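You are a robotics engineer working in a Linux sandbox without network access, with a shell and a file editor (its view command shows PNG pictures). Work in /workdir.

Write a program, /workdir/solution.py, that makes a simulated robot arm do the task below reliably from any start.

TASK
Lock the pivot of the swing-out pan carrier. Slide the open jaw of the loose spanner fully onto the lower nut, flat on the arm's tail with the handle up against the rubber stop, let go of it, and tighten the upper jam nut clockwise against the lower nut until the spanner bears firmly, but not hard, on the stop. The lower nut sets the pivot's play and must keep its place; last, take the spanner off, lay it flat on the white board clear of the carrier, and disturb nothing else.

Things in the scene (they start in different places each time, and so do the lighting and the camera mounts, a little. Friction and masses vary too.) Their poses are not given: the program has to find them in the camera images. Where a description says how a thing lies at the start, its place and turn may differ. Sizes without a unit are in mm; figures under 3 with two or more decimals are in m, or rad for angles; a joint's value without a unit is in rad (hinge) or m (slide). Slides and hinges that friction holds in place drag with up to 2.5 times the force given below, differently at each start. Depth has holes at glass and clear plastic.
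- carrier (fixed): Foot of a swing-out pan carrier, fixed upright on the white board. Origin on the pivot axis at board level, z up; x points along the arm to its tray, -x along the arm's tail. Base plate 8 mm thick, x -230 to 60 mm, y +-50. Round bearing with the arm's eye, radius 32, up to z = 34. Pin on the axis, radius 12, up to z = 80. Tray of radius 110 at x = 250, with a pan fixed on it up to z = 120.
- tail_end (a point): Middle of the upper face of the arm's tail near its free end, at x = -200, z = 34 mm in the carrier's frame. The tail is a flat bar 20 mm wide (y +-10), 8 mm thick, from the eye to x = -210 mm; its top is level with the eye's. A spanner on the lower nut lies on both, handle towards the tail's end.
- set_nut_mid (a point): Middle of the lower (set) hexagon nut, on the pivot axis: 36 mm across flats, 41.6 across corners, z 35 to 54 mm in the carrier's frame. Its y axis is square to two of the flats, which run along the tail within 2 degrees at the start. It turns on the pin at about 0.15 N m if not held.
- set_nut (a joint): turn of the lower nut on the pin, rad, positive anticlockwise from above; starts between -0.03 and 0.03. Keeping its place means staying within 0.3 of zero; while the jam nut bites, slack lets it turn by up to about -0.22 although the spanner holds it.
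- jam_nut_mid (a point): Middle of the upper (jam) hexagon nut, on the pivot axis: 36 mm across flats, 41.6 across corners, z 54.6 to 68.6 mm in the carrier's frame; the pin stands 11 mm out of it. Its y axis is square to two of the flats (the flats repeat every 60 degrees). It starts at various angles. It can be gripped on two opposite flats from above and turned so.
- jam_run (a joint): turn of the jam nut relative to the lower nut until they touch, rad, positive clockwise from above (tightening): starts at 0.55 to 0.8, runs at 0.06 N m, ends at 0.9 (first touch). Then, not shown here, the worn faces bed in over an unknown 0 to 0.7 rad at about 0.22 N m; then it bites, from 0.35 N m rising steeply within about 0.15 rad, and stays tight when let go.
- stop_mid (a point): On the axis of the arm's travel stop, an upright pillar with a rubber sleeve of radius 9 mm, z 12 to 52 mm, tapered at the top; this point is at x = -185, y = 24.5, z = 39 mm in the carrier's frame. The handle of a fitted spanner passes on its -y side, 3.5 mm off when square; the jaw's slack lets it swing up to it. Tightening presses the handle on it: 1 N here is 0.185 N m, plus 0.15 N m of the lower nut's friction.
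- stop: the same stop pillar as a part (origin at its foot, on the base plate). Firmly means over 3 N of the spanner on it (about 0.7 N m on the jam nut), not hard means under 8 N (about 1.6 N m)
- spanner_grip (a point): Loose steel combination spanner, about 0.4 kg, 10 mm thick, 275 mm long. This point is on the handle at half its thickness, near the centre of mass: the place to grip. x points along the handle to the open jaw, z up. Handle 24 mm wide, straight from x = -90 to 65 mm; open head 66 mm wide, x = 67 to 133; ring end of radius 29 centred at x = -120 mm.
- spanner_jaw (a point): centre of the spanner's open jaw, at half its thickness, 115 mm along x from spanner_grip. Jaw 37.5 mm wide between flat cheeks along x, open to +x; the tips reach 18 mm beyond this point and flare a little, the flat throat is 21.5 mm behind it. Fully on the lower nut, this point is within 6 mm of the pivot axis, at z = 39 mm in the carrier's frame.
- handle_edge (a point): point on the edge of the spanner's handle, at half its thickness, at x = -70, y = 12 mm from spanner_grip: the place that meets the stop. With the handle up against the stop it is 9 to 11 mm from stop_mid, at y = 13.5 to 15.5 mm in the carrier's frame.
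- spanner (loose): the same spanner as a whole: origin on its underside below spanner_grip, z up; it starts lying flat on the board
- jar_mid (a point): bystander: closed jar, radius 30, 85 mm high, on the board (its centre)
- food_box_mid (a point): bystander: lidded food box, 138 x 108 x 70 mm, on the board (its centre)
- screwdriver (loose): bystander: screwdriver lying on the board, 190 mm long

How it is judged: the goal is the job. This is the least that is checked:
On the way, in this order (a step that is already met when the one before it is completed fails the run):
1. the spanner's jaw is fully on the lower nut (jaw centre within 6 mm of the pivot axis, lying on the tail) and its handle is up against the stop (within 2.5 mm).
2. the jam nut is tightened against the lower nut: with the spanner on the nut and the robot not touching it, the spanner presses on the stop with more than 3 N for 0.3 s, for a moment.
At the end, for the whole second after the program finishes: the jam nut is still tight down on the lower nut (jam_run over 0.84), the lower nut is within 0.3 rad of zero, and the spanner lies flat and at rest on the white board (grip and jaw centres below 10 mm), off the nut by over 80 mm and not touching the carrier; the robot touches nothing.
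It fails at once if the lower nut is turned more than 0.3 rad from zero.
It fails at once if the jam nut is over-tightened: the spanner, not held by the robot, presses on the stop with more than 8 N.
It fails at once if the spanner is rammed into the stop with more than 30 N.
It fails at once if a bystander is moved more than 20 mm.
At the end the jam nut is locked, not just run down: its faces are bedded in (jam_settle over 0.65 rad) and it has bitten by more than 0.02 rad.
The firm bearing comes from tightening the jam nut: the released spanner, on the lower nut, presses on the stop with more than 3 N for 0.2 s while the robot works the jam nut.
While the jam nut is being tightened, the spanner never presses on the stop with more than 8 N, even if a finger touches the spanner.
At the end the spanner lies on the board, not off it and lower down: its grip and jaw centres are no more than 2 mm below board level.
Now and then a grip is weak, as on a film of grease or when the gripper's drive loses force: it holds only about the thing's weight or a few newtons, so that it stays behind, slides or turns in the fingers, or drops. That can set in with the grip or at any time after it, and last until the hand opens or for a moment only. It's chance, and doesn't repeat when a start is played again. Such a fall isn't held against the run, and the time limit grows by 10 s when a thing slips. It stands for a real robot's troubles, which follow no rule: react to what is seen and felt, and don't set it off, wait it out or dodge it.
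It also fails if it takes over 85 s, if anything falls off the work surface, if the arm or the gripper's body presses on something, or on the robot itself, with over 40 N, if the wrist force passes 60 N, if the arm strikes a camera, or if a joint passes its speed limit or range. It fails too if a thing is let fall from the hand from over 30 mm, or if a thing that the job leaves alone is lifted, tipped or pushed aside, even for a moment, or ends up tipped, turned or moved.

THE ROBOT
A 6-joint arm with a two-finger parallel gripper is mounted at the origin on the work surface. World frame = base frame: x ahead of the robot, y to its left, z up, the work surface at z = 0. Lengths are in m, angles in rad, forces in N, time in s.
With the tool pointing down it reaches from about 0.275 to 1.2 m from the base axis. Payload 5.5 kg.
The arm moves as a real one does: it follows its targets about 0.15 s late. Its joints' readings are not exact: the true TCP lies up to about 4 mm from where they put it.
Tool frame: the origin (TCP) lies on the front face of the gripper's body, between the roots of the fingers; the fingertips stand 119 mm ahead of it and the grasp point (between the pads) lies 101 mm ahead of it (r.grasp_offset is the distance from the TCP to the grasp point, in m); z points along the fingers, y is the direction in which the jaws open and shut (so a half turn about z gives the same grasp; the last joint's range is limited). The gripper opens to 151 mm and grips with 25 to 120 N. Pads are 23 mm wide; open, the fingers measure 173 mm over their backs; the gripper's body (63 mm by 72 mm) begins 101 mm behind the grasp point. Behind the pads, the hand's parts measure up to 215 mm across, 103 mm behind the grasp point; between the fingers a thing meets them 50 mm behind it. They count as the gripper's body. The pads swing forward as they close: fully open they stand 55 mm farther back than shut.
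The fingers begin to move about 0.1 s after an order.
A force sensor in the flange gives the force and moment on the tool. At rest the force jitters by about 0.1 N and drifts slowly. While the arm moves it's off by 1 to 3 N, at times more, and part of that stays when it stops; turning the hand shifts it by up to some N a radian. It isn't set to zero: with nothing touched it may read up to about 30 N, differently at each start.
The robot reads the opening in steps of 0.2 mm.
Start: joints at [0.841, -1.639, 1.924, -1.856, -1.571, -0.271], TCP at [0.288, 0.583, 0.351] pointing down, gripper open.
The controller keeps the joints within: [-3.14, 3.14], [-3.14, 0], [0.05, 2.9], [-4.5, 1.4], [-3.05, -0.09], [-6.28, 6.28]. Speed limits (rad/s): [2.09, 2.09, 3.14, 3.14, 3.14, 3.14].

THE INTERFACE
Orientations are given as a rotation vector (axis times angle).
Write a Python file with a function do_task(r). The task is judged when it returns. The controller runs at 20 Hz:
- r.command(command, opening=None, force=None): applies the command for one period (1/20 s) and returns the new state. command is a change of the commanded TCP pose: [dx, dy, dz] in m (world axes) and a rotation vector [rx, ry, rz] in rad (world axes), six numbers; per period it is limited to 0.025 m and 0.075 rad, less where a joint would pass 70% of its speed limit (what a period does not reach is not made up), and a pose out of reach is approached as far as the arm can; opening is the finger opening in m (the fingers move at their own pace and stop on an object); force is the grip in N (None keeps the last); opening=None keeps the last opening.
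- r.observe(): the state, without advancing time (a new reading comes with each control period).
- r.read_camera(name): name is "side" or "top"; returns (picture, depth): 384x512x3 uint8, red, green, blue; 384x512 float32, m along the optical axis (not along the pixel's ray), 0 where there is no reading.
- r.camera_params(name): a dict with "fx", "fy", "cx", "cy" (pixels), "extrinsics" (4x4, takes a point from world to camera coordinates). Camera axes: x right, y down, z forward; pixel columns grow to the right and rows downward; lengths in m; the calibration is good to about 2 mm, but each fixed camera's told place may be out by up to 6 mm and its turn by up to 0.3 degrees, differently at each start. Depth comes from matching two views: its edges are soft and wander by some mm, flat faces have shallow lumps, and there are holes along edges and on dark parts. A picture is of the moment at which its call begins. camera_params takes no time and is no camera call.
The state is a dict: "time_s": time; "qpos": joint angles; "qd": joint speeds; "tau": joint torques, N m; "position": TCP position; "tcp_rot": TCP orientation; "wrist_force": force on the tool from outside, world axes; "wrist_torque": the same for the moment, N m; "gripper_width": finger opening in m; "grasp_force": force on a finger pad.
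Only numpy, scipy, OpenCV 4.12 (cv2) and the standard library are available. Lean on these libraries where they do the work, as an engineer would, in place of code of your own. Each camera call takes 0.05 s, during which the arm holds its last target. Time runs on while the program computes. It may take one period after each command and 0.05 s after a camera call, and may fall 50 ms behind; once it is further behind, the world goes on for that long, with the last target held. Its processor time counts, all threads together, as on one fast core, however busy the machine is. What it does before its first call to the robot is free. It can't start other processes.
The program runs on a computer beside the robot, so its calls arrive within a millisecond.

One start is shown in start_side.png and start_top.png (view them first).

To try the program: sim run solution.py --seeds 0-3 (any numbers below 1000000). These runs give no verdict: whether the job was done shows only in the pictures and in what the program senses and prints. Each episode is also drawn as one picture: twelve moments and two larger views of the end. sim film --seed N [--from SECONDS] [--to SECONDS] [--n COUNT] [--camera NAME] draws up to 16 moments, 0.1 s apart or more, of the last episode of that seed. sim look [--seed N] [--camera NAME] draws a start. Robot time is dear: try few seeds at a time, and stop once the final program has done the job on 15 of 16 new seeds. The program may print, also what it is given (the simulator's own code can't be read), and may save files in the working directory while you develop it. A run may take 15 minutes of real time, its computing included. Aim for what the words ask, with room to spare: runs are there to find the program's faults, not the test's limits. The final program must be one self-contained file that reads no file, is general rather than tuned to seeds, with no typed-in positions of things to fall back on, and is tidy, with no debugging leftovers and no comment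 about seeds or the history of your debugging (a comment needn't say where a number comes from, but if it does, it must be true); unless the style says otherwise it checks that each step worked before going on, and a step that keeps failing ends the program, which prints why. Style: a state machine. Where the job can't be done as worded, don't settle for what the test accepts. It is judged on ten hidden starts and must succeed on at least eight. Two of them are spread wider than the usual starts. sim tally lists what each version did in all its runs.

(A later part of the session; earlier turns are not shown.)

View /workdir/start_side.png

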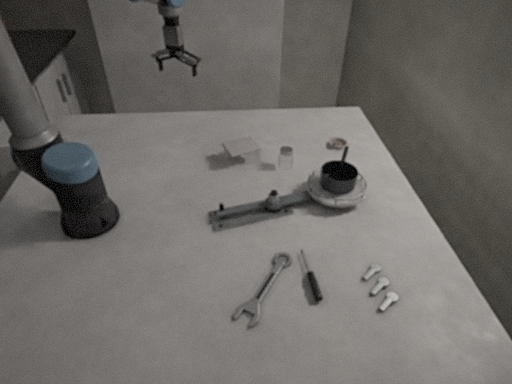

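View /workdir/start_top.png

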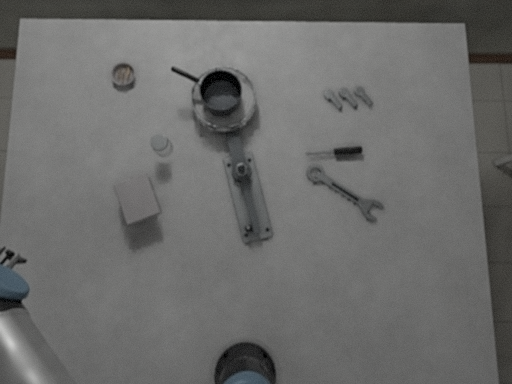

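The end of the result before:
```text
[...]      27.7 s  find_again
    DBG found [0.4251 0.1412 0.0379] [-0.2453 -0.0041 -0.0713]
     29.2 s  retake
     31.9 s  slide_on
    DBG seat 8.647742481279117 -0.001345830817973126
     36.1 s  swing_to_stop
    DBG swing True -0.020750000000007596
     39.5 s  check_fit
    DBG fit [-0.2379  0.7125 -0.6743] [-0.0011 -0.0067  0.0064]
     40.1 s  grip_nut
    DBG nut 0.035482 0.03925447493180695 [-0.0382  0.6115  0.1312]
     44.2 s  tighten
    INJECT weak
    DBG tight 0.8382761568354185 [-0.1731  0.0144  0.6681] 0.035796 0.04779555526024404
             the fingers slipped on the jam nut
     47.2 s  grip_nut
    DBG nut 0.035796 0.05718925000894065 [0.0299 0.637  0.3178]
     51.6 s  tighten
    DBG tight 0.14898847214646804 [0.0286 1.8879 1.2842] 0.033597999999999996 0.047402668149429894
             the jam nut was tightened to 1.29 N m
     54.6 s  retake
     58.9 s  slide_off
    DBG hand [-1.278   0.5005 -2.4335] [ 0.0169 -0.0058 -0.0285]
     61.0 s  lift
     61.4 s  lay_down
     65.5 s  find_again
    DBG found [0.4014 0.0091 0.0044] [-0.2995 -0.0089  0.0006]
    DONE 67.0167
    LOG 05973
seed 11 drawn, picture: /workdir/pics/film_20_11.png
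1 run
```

```bash
cd /workdir; sed -i '/print("DBG/d;/print(.DBG/d' solution.py; python3 -m pyflakes solution.py 2>&1 | head; awk 'length>104{print FILENAME": "FNR": "length}' solution.py; sed -n '270,$p' solution.py
```

```text
solution.py:865:9: expected an indented block after 'if' statement on line 864
        if seen is None or self.jaw_gap(seen) > 0.006:
        ^
solution.py: 409: 106
solution.py: 513: 106
solution.py: 569: 105
solution.py: 775: 113

    def point(self, x):
        return self.position + attitude(self.angles).apply([x, 0, 0])

    def local(self, points):
        return (points - self.position) @ attitude(self.angles).as_matrix()

    def support(self, points):
        """How many of some points lie on the spanner."""
        x, y, z = self.local(points).T
        return np.sum((spanner_outline(x, y) < 0.001) & (np.abs(z) < 0.010))


def fit_spanner(points, guess):
    """Fit the spanner to points near a guess; None unless both ends and the handle show."""
    x, y, z = guess.local(points).T
    points = points[(bar(x, y, -0.185, 0.170, 0.055) < 0) & (np.abs(z) < 0.02 + 0.2 * np.abs(x))]
    if len(points) < 80:
        return None

    def misfit(q):
        x, y, z = Spanner(q[:3], q[3:]).local(points).T
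        return np.maximum(spanner_outline(x, y) + 0.002, 0), z - 0.004

    q = np.r_[guess.position, guess.angles]
    for scale in (0.010, 0.003):
        q = least_squares(lambda p: np.r_[np.concatenate(misfit(p)), 0.02 * p[5]], q,
                          loss="cauchy", f_scale=scale, x_scale=[1, 1, 1, 10, 10, 40],
                          max_nfev=15, ftol=1e-4).x
    spanner = Spanner(q[:3], q[3:])
    x = spanner.local(points)[np.hypot(*misfit(q)) < 0.007, 0]
    counts = np.histogram(x, [-0.150, -0.120, -0.090, 0.065, 0.100, 0.135])[0]
    return spanner if counts.min() >= 5 and len(x) > 0.5 * len(points) else None


def find_spanner(points):
    """Search points for the spanner, wherever it lies."""
    if len(points) < 80:
        return None
    x, y, yaw = match_outline(height_map(points) > 0, spanner_outline, 0.17, 0.025)
    along, across = in_plan(points, (x, y, yaw))
    on = spanner_outline(along, across) < 0.004
    if on.sum() < 40:
        return None
    slope, top = np.polyfit(along[on], points[on, 2], 1)
    guess = Spanner([x, y, top - 0.004], [yaw, -np.arctan(slope), 0])
    end_for_end = Spanner(guess.point(-0.016), [yaw + np.pi, np.arctan(slope), 0])
    fits = [fit for fit in (fit_spanner(points, guess), fit_spanner(points, end_for_end)) if fit]
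    return max(fits, key=lambda fit: fit.support(points), default=None)


# ---------------------------------------------------------------- arm

class Arm:
    """Moves the point between the shut fingertips; level angles mean pointing down."""

    FLIP = Rotation.from_euler("x", np.pi)

    def __init__(self, r):
        self.r = r
        self.state = r.observe()
        self.target = self.tip
        self.angles = self.read_angles()
        self.zero = self.reading()

    @property
    def tip(self):
        turn = Rotation.from_rotvec(self.state["tcp_rot"])
        return self.state["position"] + turn.apply(TIP_AHEAD * UP)

    @property
    def yaw(self):
        return self.angles[0]

    @property
    def true_yaw(self):
        return self.yaw + wrap(self.read_angles()[0] - self.yaw)

    @property
    def width(self):
        return self.state["gripper_width"]

    @property
    def grip(self):
        return self.state["grasp_force"]

    @property
    def force(self):
        return (self.reading() - self.zero)[:3]

    @property
    def moment(self):
        return (self.reading() - self.zero)[3:]

    @property
    def side_force(self):
        """Level force at the fingertips, from the moments, which are the quieter signal."""
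        return np.cross(UP, self.moment) / SENSOR_LEVER

    def read_angles(self):
        return (Rotation.from_rotvec(self.state["tcp_rot"]) * self.FLIP).as_euler("ZYX")

    def reading(self):
        return np.r_[self.state["wrist_force"], self.state["wrist_torque"]]

    def nearest_yaw(self, yaw, period, around=None):
        """The equivalent of a yaw that takes the least turning within the wrist's range."""
        options = yaw + period * np.arange(-12, 13)
        options = options[np.abs(options) < YAW_RANGE]
        return options[np.argmin(np.abs(options - (self.yaw if around is None else around)))]

    def step(self, shift=(0, 0, 0), turn=(0, 0, 0), opening=None, force=None):
        before, after = attitude(self.angles), attitude(self.angles + turn)
        swing = TIP_AHEAD * (after.apply(UP) - before.apply(UP))
        command = np.r_[shift + swing, (after * before.inv()).as_rotvec()]
        self.state = self.r.command(command, opening=opening, force=force)
        self.target, self.angles = self.target + shift, self.angles + turn

    def measure_torque_zero(self, target, yaw):
        """Move to a pose with nothing in the hand; the torque read on the way, against yaw."""
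        samples = []
        self.move(target, np.array([yaw, 0, 0]),
                  watch=lambda: samples.append((self.true_yaw, self.state["wrist_torque"][2])))
        self.tare()
        samples += [(self.true_yaw, self.zero[5])] * 5
        return np.polynomial.Polynomial.fit(*np.transpose(samples), 3)

    def wait(self, seconds):
        for _ in range(round(seconds / DT)):
            self.step()

    def settle(self):
        """Let the arm catch up with its target."""
        for _ in range(10):
            if self.on_target(0.0006, 0.004):
                break
            self.step()

    def on_target(self, distance, angle):
        return np.linalg.norm(self.tip - self.target) < distance and abs(self.true_yaw - self.yaw) < angle

    def make_up(self):
        """After a long move, make up what the controller's speed limits have cut off it."""
        self.settle()
        if not self.on_target(0.0012, 0.006):
            target, angles = self.target, self.angles
            self.wait(0.2)
            self.target, self.angles = self.tip, np.r_[self.true_yaw, self.read_angles()[1:]]
            self.move(target, angles, speed=0.2)

    def tare(self):
        self.settle()
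        readings = []
        for _ in range(3):
            self.step()
            readings.append(self.reading())
        self.zero = np.mean(readings, 0)

    def move(self, target, angles=None, speed=0.45, watch=None):
        """Smooth straight move. watch() is called each period; if true, stop and return False."""
        shift = target - self.target
        turn = np.zeros(3) if angles is None else angles - self.angles
        distance, angle = np.linalg.norm(shift), np.linalg.norm(turn)
        seconds = max(1.3 * distance / speed, 1.3 * angle / 1.35, np.sqrt(distance / 0.35),
                      np.sqrt(angle / 1.5), DT)
        phase = (np.arange(np.ceil(seconds / DT)) + 0.5) / np.ceil(seconds / DT)
        pace = np.sin(np.pi / 2 * np.minimum(1, np.minimum(phase, 1 - phase) / 0.3))
        for share in pace / pace.sum():
            self.step(share * shift, share * turn)
            if watch and watch():
                return False
        return True

    def move_to_height(self, z, **options):
        return self.move(np.array([*self.target[:2], z]), **options)

    def lower_guarded(self, target, speed=0.015, limit=5.0):
        """Move down to a target; on meeting something, back off it and return False.

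        The default speed is safe on a rigid thing; a faster one only on something that gives.
        """
        rest = self.force[2]
        if self.move(target, speed=speed, watch=lambda: self.force[2] > rest + limit):
            return True
        self.step(self.tip - self.target + 0.006 * UP)
        self.step(-0.005 * UP)
        return False

    def lower_to_contact(self, lowest, speed=0.005):
        """Height of the first contact, at which the hand stays; None if there is none."""
        self.tare()
        while self.target[2] > lowest:
            self.step(-speed * DT * UP)
            if self.force[2] > 3.0:
                z = self.tip[2]
                self.step((z + 0.001 - self.target[2]) * UP)
                self.step(-0.0007 * UP)
                return z
        return None

    def set_opening(self, opening):
        self.step(opening=opening)
        for _ in range(25):
            if abs(self.width - opening) < 0.001:
                break
            self.step()

    def feel_side(self, narrowest):
        """Close until one finger touches: (side, place of the touched face along the jaws)."""
        across = heading(self.yaw + np.pi / 2)
        self.tare()
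        middle, opening = self.tip @ across, self.width
        while opening > narrowest:
            opening -= 0.001
            self.step(opening=opening)
            push = self.side_force @ across
            if abs(push) > 0.5:
                face = middle + np.sign(push) * self.width / 2 + push / SIDE_STIFFNESS
                self.step(opening=self.width + 0.005)
                return np.sign(push), face
        return None

    def feel_centre(self, size):
        """Centre the open jaws on a fixed thing by touching it on both sides."""
        across = heading(self.yaw + np.pi / 2)
        first = self.feel_side(size - 0.006)
        if first is None:
            return False
        side, near = first
        self.move(self.target + (near - side * (size / 2 - 0.0015) - self.target @ across) * across)
        self.set_opening(size + 0.007)
        second = self.feel_side(size - 0.006)
        if second is None or abs(side * (near - second[1]) - size) > 0.003:
            return False
        self.step(((near + second[1]) / 2 - self.target @ across) * across)
        return True

    def close_gently(self, size):
        """Close lightly on a thing of about a size, giving way sideways so as not to push it."""
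        across = heading(self.yaw + np.pi / 2)
        opening, widths = self.width, []
        while len(widths) < 8 or np.ptp(widths[-4:]) > 0.0005 and len(widths) < 50:
            opening = max(opening - (0.003 if opening > size + 0.007 else 0.0012), size - 0.010)
            self.step(0.5 * GIVE * (self.side_force @ across) * across, opening=opening, force=LIGHT_GRIP)
            widths.append(self.width)
        return self.width

    def squeeze(self, force):
        self.step(opening=0.0, force=force)
        self.wait(0.25)


# ---------------------------------------------------------------- the job

class Job:
    """State machine: each state is a method that checks its work and returns the next state."""

    def __init__(self, r):
        self.r = r
        self.arm = Arm(r)
        self.cameras = []
        self.obstacles = None       # height map without the spanner
        self.carrier = None         # x, y, yaw
        self.board = 0.0            # the arm's reading of board level
        self.nut_yaw = None
        self.torque_zero = None     # the sensor's zero shifts as the hand turns
        self.spanner = None         # where the spanner was last seen or left
        self.hold_yaw = 0.0         # the hand's yaw less the held spanner's
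        self.hold_shift = 0.0       # the spanner's grip point ahead of the fingers
        self.fit_yaw = None         # the spanner's yaw when it was last held on the tail
        self.locked = False
        self.blocked_grips = 0      # places on the handle that turned out to have no room
        self.setbacks = {}

    def run(self):
        state = self.survey
        while state:
            print(f"{self.r.observe()['time_s']:5.1f} s  {state.__name__}")
            state = state()

    def retry(self, reason, state):
        """Go to a recovery state, unless the same thing keeps going wrong."""
        print("         " + reason)
        self.setbacks[reason] = self.setbacks.get(reason, 0) + 1
        if self.setbacks[reason] >= MAX_TRIES:
            raise Failure(f"{reason} ({MAX_TRIES} times)")
        return state

    # ----- helpers

    def at_pivot(self, height):
        return np.array([*self.carrier[:2], self.board + height])

    @property
    def held_yaw(self):
        return self.arm.yaw - self.hold_yaw

    def held_gap(self):
        """How far short of the pivot the jaw of the spanner held along the tail is."""
        return (self.at_pivot(0) - self.arm.tip) @ heading(self.held_yaw) - GRIP_TO_JAW - self.hold_shift

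    def dropped(self):
        return self.arm.width < HANDLE_WIDTH / 2

    def grip_failing(self):
        return self.dropped() or self.arm.grip < SPANNER_GRIP / 2

    def travel(self, target, angles, carrying=False):
        """Rise over all that is in the way and cross to above a target. False on a drop."""
        arm = self.arm
        start, end = np.r_[arm.target[:2], arm.yaw], np.r_[target[:2], angles[0]]
        cells = self.obstacles > 0.02
        swept = np.zeros(cells.sum(), bool)
        for pose in np.linspace(start, end, 25):
            swept |= bar(*in_plan(MAP_XY[cells], pose), *((-0.18, 0.18, 0.06) if carrying
                                                          else (-0.04, 0.04, 0.07))) < 0
        height = self.board + self.obstacles[cells][swept].max(initial=0.02) + 0.025
        watch = self.dropped if carrying else None
        if arm.target[2] < height and not arm.move_to_height(height, watch=watch):
            return False
        if not arm.move(np.array([*target[:2], max(height, target[2])]), np.array(angles), watch=watch):
            return False
        arm.make_up()
        return True

    def loose_points(self, frames):
        """Points of whatever is neither background nor hand."""
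        points = np.vstack([camera.new_points(frames) for camera in self.cameras])
        x, y, z = ((points - self.arm.tip + self.board * UP) @ attitude(self.arm.angles).as_matrix()).T
        hand = (z > -0.008) & (bar(x, y, -0.030, 0.030, 0.11) < 0) | (z > 0.07)
        return points[~hand & (points[:, 2] < 0.2)]

    def look_in_hand(self):
        """The spanner, if it is seen at about its place in the hand; updates hold_shift."""
        self.arm.settle()
        along = heading(self.held_yaw)
        centre = self.arm.tip + (SPANNER_THICKNESS / 2 - TIP_HEIGHT - self.board) * UP
        guess = Spanner(centre + self.hold_shift * along, [self.held_yaw, 0, 0])
        seen = fit_spanner(self.loose_points(2), guess)
        if seen:
            self.hold_shift = (seen.position - centre) @ along
        return seen

    def jaw_gap(self, spanner):
        """How far short of the pivot the jaw of a spanner lying along the tail is; else inf."""
        x, y = in_plan(spanner.point(GRIP_TO_JAW), self.carrier)
        lying = (abs(spanner.position[2] - TAIL_TOP - SPANNER_THICKNESS / 2) < 0.006
                 and spanner.tilt < 0.06 and abs(wrap(spanner.angles[0] - self.carrier[2])) < 0.12)
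        return -x if lying and abs(y) < 0.007 and x < 0.008 else np.inf

    def nut_askew(self):
        """Angle between the pads and the flats of the gripped nut, from the opening."""
        span = self.arm.width + NUT_FLEX * self.arm.grip
        return np.pi / 6 - np.arccos(min(span / NUT_CORNERS, 1))

    def nut_torque(self):
< truncated lines 364-424 >
...3))) < 0.018)
        off_carrier = bar(*in_plan(top.scene, self.carrier), -0.238, 0.068, 0.058) > 0
        self.spanner = find_spanner(top.scene[low & off_carrier])
        if self.spanner is None:
            return self.retry("the spanner was not found", self.survey)
        for camera in self.cameras:
            camera.forget_spanner(self.spanner.plan)
        self.map_obstacles()
        return self.feel_pin_height

    def map_obstacles(self):
        """Heights of the things on the board; cells that no camera sees stay at -1."""
        maps = []
        for camera in self.cameras:
            points = np.dstack([camera.scene[..., :2], camera.background])
            maps.append(height_map(points[camera.background < 0.2]))
        self.obstacles = np.where(maps[0] > -1, maps[0], maps[1])

    def feel_pin_height(self):
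        """Touch the top of the pin to learn the arm's error in height."""
        arm = self.arm
        arm.step(opening=0.0, force=LIGHT_GRIP)
        yaw = arm.nearest_yaw(self.carrier[2] + np.pi / 2, np.pi)
        self.travel(self.at_pivot(0.16), [yaw, 0, 0])
        arm.move(self.at_pivot(PIN_TOP + 0.006))
        z = arm.lower_to_contact(PIN_TOP - 0.007)
        if z is None:
            return self.retry("the pin was not felt", self.feel_pin_height)
        self.board = z - PIN_TOP
        return self.feel_pin_centre

    def feel_pin_centre(self):
        """Centre the fingers on the pin both ways, and shift all that was seen to agree."""
        arm = self.arm
        arm.move_to_height(self.board + PIN_TOP + 0.003)
        arm.set_opening(NUT_OPENING + 0.006 * sum(self.setbacks.values()))
        if not arm.lower_guarded(np.r_[arm.target[:2], self.board + JAM_TOP + 0.002]):
            return self.retry("a finger came down on the pin", self.feel_pin_centre)
        for turn in (-np.pi / 2, 0.0):
            centred = arm.feel_centre(PIN_WIDTH)
            arm.step(opening=HANDLE_OPENING)
            if not centred:
                return self.retry("the pin was not felt on both sides", self.feel_pin_centre)
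            arm.move(arm.target, arm.angles + [turn, 0, 0])
        offset = arm.target[:2] - self.carrier[:2]
        self.carrier[:2] += offset
        self.spanner.position[:2] += offset
        for camera in self.cameras:
            camera.shift(offset)
        self.map_obstacles()
        return self.pick_up

    def pick_up(self):
        """Grip the handle of the spanner where it lies loose, square to its face."""
        arm, spanner = self.arm, self.spanner
        yaw = arm.nearest_yaw(spanner.angles[0], np.pi)
        self.hold_yaw, self.hold_shift = yaw - spanner.angles[0], -self.grip_place(spanner)
        flat = spanner.tilt < 0.035
        on_board = flat and spanner.position[2] < 0.009
        tilt = [0, 0] if flat else np.clip(spanner.angles[1:], -0.6, 0.6) * np.cos(self.hold_yaw)
        normal = attitude([yaw, *tilt]).apply(UP)
        centre = spanner.point(-self.hold_shift)
        centre[2] = self.board + (SPANNER_THICKNESS / 2 if on_board else centre[2])
        grip = centre + (TIP_HEIGHT - SPANNER_THICKNESS / 2) * normal
        arm.step(opening=HANDLE_OPENING, force=LIGHT_GRIP)
        self.travel(grip + 0.04 * normal, [yaw, *tilt])
        arm.move(grip + (0.014 if on_board else 0.035) * normal, speed=0.15)
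        arm.tare()
        # The fingertips swing down as they close: feel for what lies under them, and leave room.
        room = TIP_HEIGHT + tip_rise(HANDLE_OPENING)
        if arm.lower_guarded(grip):
            floor = arm.lower_to_contact(grip[2] - room - (0.005 if on_board else 0.0))
        else:
            floor = arm.tip[2]
        if floor is not None and floor + room > grip[2] + 0.005:
            self.blocked_grips += 1
            return self.retry("the fingers came down on something", self.find_again)
        arm.move_to_height(grip[2] if floor is None else floor + room)
        arm.step(opening=0.0, force=LIGHT_GRIP)
        arm.wait(0.3)
        if abs(arm.width - HANDLE_WIDTH) > 0.005:
            return self.retry("the handle is not between the fingers", self.find_again)
        arm.squeeze(SPANNER_GRIP)
        return self.lift

    def lift(self):
        """Raise the spanner a little and feel that it comes along, firmly held."""
        arm = self.arm
        start = arm.target
        if not arm.move(start + 0.020 * UP, speed=0.06, watch=lambda: self.grip_failing() or arm.force[2] < -18):
            reason = "the grip is weak" if self.grip_failing() else "the spanner is caught"
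            if not self.dropped():
                arm.lower_guarded(start + 0.001 * UP)
            return self.retry(reason, self.find_again)
        return self.lay_down if self.locked else self.bring_to_tail

    def bring_to_tail(self):
        """Set the spanner over the tail with its jaw just short of the nut."""
        arm = self.arm
        yaw = self.carrier[2] + 0.008
        hand_yaw = arm.nearest_yaw(yaw + self.hold_yaw, 2 * np.pi)
        rest = TAIL_TOP + TIP_HEIGHT
        target = self.at_pivot(rest) - (GRIP_TO_JAW + STAND_OFF) * heading(yaw)
        if not self.travel(target, [hand_yaw, 0, 0], carrying=True):
            return self.retry("the spanner fell", self.find_again)
        seen = self.look_in_hand()
        if self.dropped():
            return self.retry("the spanner fell", self.find_again)
        if seen is None or seen.tilt > 0.10 or self.hold_shift > 0.009:
            return self.retry("the spanner has moved in the hand", self.lay_down)
        target -= self.hold_shift * heading(yaw)
        arm.move(np.r_[target[:2], arm.target[2]])
        arm.move(target + (0.010 + 0.15 * seen.tilt) * UP, speed=0.2)
        arm.tare()
        z = arm.lower_to_contact(target[2] - 0.005) if arm.lower_guarded(target + 0.003 * UP) else None
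        if self.dropped():
            return self.retry("the spanner fell", self.find_again)
        self.fit_yaw = yaw
        if z is None or z > target[2] + 0.0022 or abs(seen.angles[1]) > 0.03:
            return self.retry("the spanner is not flat on the tail", self.find_again)
        arm.move_to_height(z + 0.0015)
        return self.slide_on

    def slide_on(self):
        """Push the jaw onto the lower nut until its throat touches, giving way sideways."""
        arm = self.arm
        along, across = heading(self.held_yaw), heading(self.held_yaw + np.pi / 2)

        arm.tare()
        while self.held_gap() > -0.008 and -arm.side_force @ along < 4.0 and not self.dropped():
            speed = 0.02 if 0.009 < self.held_gap() < 0.022 else 0.012
            arm.step(speed * DT * along + GIVE * (arm.side_force @ across) * across)
        push, left = -arm.side_force @ along, self.held_gap()
        arm.move(arm.target + ((arm.tip - arm.target) @ along - max(push, 0) / SIDE_STIFFNESS) * along)
        if self.dropped():
            return self.retry("the spanner slid out of the hand", self.find_again)
        if left > 0.007:
            arm.move(arm.target - (STAND_OFF - left) * along, speed=0.05)
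            return self.retry("the jaw caught on the nut", self.slide_on)
        if push < 4.0:
            return self.retry("the spanner slid in the fingers", self.find_again)
        self.hold_shift += left + push / SIDE_STIFFNESS
        return self.swing_to_stop

    def swing_to_stop(self):
        """Turn the spanner about the nut until the handle meets the stop, and set it down."""
        arm = self.arm
        reach = GRIP_TO_JAW + self.hold_shift
        across = heading(self.held_yaw + np.pi / 2)

        def swing(angle):
            side = arm.side_force @ across
            on_stop = (arm.moment[2] - reach * side) / JAW_TO_STOP
            on_jaw = side + on_stop
            arm.step((GIVE * on_jaw - reach * angle) * across, (angle, 0, 0))
            return on_stop

        arm.wait(0.15)
        touched = False
        while not touched and wrap(self.held_yaw - self.carrier[2]) > STOP_SWING - 0.04:
            touched = swing(-0.025 * DT) > 2.5
        for _ in range(12):
            if swing(0.02 * DT) < 1.5:
                break
        arm.lower_to_contact(arm.target[2] - 0.004, speed=0.004)
        if not touched:
            self.fit_yaw = self.carrier[2] + STOP_SWING
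            return self.retry("the handle did not meet the stop", self.find_again)
        self.fit_yaw = self.held_yaw
        self.spanner = Spanner(self.at_pivot(TAIL_TOP + SPANNER_THICKNESS / 2 - self.board)
                               - GRIP_TO_JAW * heading(self.fit_yaw), [self.fit_yaw, 0, 0])
        self.let_go()
        return self.check_fit

    def check_fit(self):
        """See that the spanner was left lying on the nut."""
        self.arm.settle()
        seen = fit_spanner(self.loose_points(3), self.spanner)
        if seen:
        if seen is None or self.jaw_gap(seen) > 0.006:
            return self.retry("the spanner is not on the nut", self.find_again)
        return self.grip_nut

    def grip_nut(self):
        """Take the jam nut by two flats."""
        arm = self.arm
        yaw = arm.nearest_yaw(self.nut_yaw, np.pi / 3, around=max(arm.yaw + 1.0, -2.5))
        target = self.at_pivot(NUT_TIP_HEIGHT - tip_rise(NUT_FLATS))
        arm.step(opening=NUT_OPENING, force=LIGHT_GRIP)
        self.travel(target, [yaw - LONGEST_TURN, 0, 0])
        self.torque_zero = arm.measure_torque_zero(target, yaw)
        arm.close_gently(NUT_FLATS)
        askew = self.nut_askew()
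        if abs(askew) > 0.08:
            self.nut_yaw = yaw + np.copysign(askew, arm.moment[2])
            arm.set_opening(NUT_OPENING)
            return self.retry("the jam nut is not held by its flats", self.grip_nut)
        arm.squeeze(NUT_GRIP)
        return self.tighten

    def tighten(self):
        """Turn clockwise, ever slower as the torque rises, and hold the locking torque."""
        arm = self.arm
        start, held, torque = arm.yaw, 0.0, 0.0
        deadline = arm.state["time_s"] + 12
        while held < 0.6 and self.nut_askew() < 0.12 and arm.grip > NUT_GRIP / 2:
            if start - arm.yaw > LONGEST_TURN or arm.state["time_s"] > deadline:
                arm.set_opening(NUT_OPENING)
                raise Failure("the jam nut does not bite")
            torque = self.nut_torque()
            held = held + DT if torque > LOCK_TORQUE - 0.08 else 0.0
            speed = np.clip(0.4 * (LOCK_TORQUE - torque), -0.1, 0.35)
            arm.step(turn=(-speed * DT, 0, 0))
        for _ in range(15):
            if self.nut_torque() < 0.8:
                break
            arm.step(turn=(0.15 * DT, 0, 0))
        arm.settle()
        self.nut_yaw = arm.true_yaw + max(self.nut_askew(), 0)
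        arm.set_opening(NUT_OPENING)
        if held < 0.6:
            return self.retry("the fingers slipped on the jam nut", self.grip_nut)
        arm.wait(0.1)
        torque -= self.nut_torque()
        print(f"         the jam nut was tightened to {torque:.2f} N m")
        if torque < LOCK_TORQUE - 0.2:
            return self.retry("the jam nut is not tight enough", self.grip_nut)
        self.locked = True
        return self.retake

    def retake(self):
        """Grip the spanner where it lies on the tail, without pushing it, clear of the stop."""
        arm = self.arm
        yaw = arm.nearest_yaw(self.fit_yaw, np.pi)
        distance = np.linalg.norm(self.spanner.position[:2] - self.carrier[:2])
        reach = min(distance, GRIP_TO_JAW + STAND_OFF)
        self.hold_yaw, self.hold_shift = yaw - self.fit_yaw, reach - distance
        target = self.at_pivot(TAIL_TOP + TIP_HEIGHT) - reach * heading(self.fit_yaw)
        arm.step(opening=HANDLE_OPENING, force=LIGHT_GRIP)
        self.travel(target, [yaw, 0, 0])
        arm.move(target, speed=0.2)
        arm.tare()
        if abs(arm.close_gently(HANDLE_WIDTH) - HANDLE_WIDTH) > 0.005:
            return self.retry("the handle is not between the fingers", self.find_again)
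        arm.squeeze(SPANNER_GRIP)
        if self.grip_failing():
            arm.set_opening(HANDLE_OPENING)
            return self.retry("the grip is weak", self.retake)
        if self.locked:
            return self.slide_off
        arm.move(arm.target + 0.0015 * UP)
        return self.slide_on

    def slide_off(self):
        """Draw the jaw straight back off the nut."""
        arm = self.arm
        along, across = heading(self.held_yaw), heading(self.held_yaw + np.pi / 2)
        arm.move(arm.target + 0.001 * UP)
        while self.held_gap() < STAND_OFF - 0.003:
            if np.linalg.norm(arm.force) > 25 or self.grip_failing():
                return self.retry("the spanner did not slide off", self.find_again)
            arm.step(-0.03 * DT * along + GIVE * (arm.side_force @ across) * across)
        if self.look_in_hand() is None or self.held_gap() < STAND_OFF - 0.008:
            return self.retry("the spanner did not slide off", self.find_again)
        arm.move(arm.target - 0.002 * across)
        return self.lift

    def lay_down(self):
        """Put the spanner flat on a free part of the board."""
        arm = self.arm
        x, y, yaw = self.free_place()
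        target = np.array([x, y, self.board + TIP_HEIGHT])
        if not self.travel(target, [yaw + self.hold_yaw, 0, 0], carrying=True):
            return self.retry("the spanner fell", self.find_again)
        arm.move(target + 0.05 * UP, speed=0.2, watch=self.dropped)
        arm.lower_guarded(target + 0.010 * UP, speed=0.06)
        if arm.lower_guarded(target + 0.003 * UP, limit=12.0):     # enough to turn it flat if crooked
            arm.lower_to_contact(target[2] - 0.006)
        return self.find_again

    def find_again(self):
        """Let go, look where the spanner lies, and go on from there."""
        self.let_go()
        self.arm.settle()
        self.spanner = find_spanner(self.loose_points(3))
        if self.spanner is None:
            return self.retry("the spanner is not in sight", self.stand_aside)
        if self.jaw_gap(self.spanner) < STAND_OFF + 0.03:
            inward = self.carrier[:2] - self.spanner.position[:2]
            swing = wrap(np.arctan2(inward[1], inward[0]) - self.fit_yaw)
            if swing * np.linalg.norm(inward) > 0.005:      # knocked away from the stop
                self.fit_yaw += swing
            return self.retake
        if self.locked and self.is_laid_down(self.spanner):
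            return None
        return self.pick_up

    def stand_aside(self):
        """Swing the arm out of the cameras' way."""
        arm = self.arm
        bearing = np.arctan2(arm.target[1], arm.target[0])
        bearing += 0.6 if bearing < 0.5 else -0.6
        self.travel(0.45 * heading(bearing) + 0.25 * UP, [arm.yaw, 0, 0])
        return self.find_again


def do_task(r):
    try:
        Job(r).run()
        print("Done: the pivot is locked and the spanner lies on the board.")
    except Failure as failure:
        print(f"Stopped: {failure}.")
```

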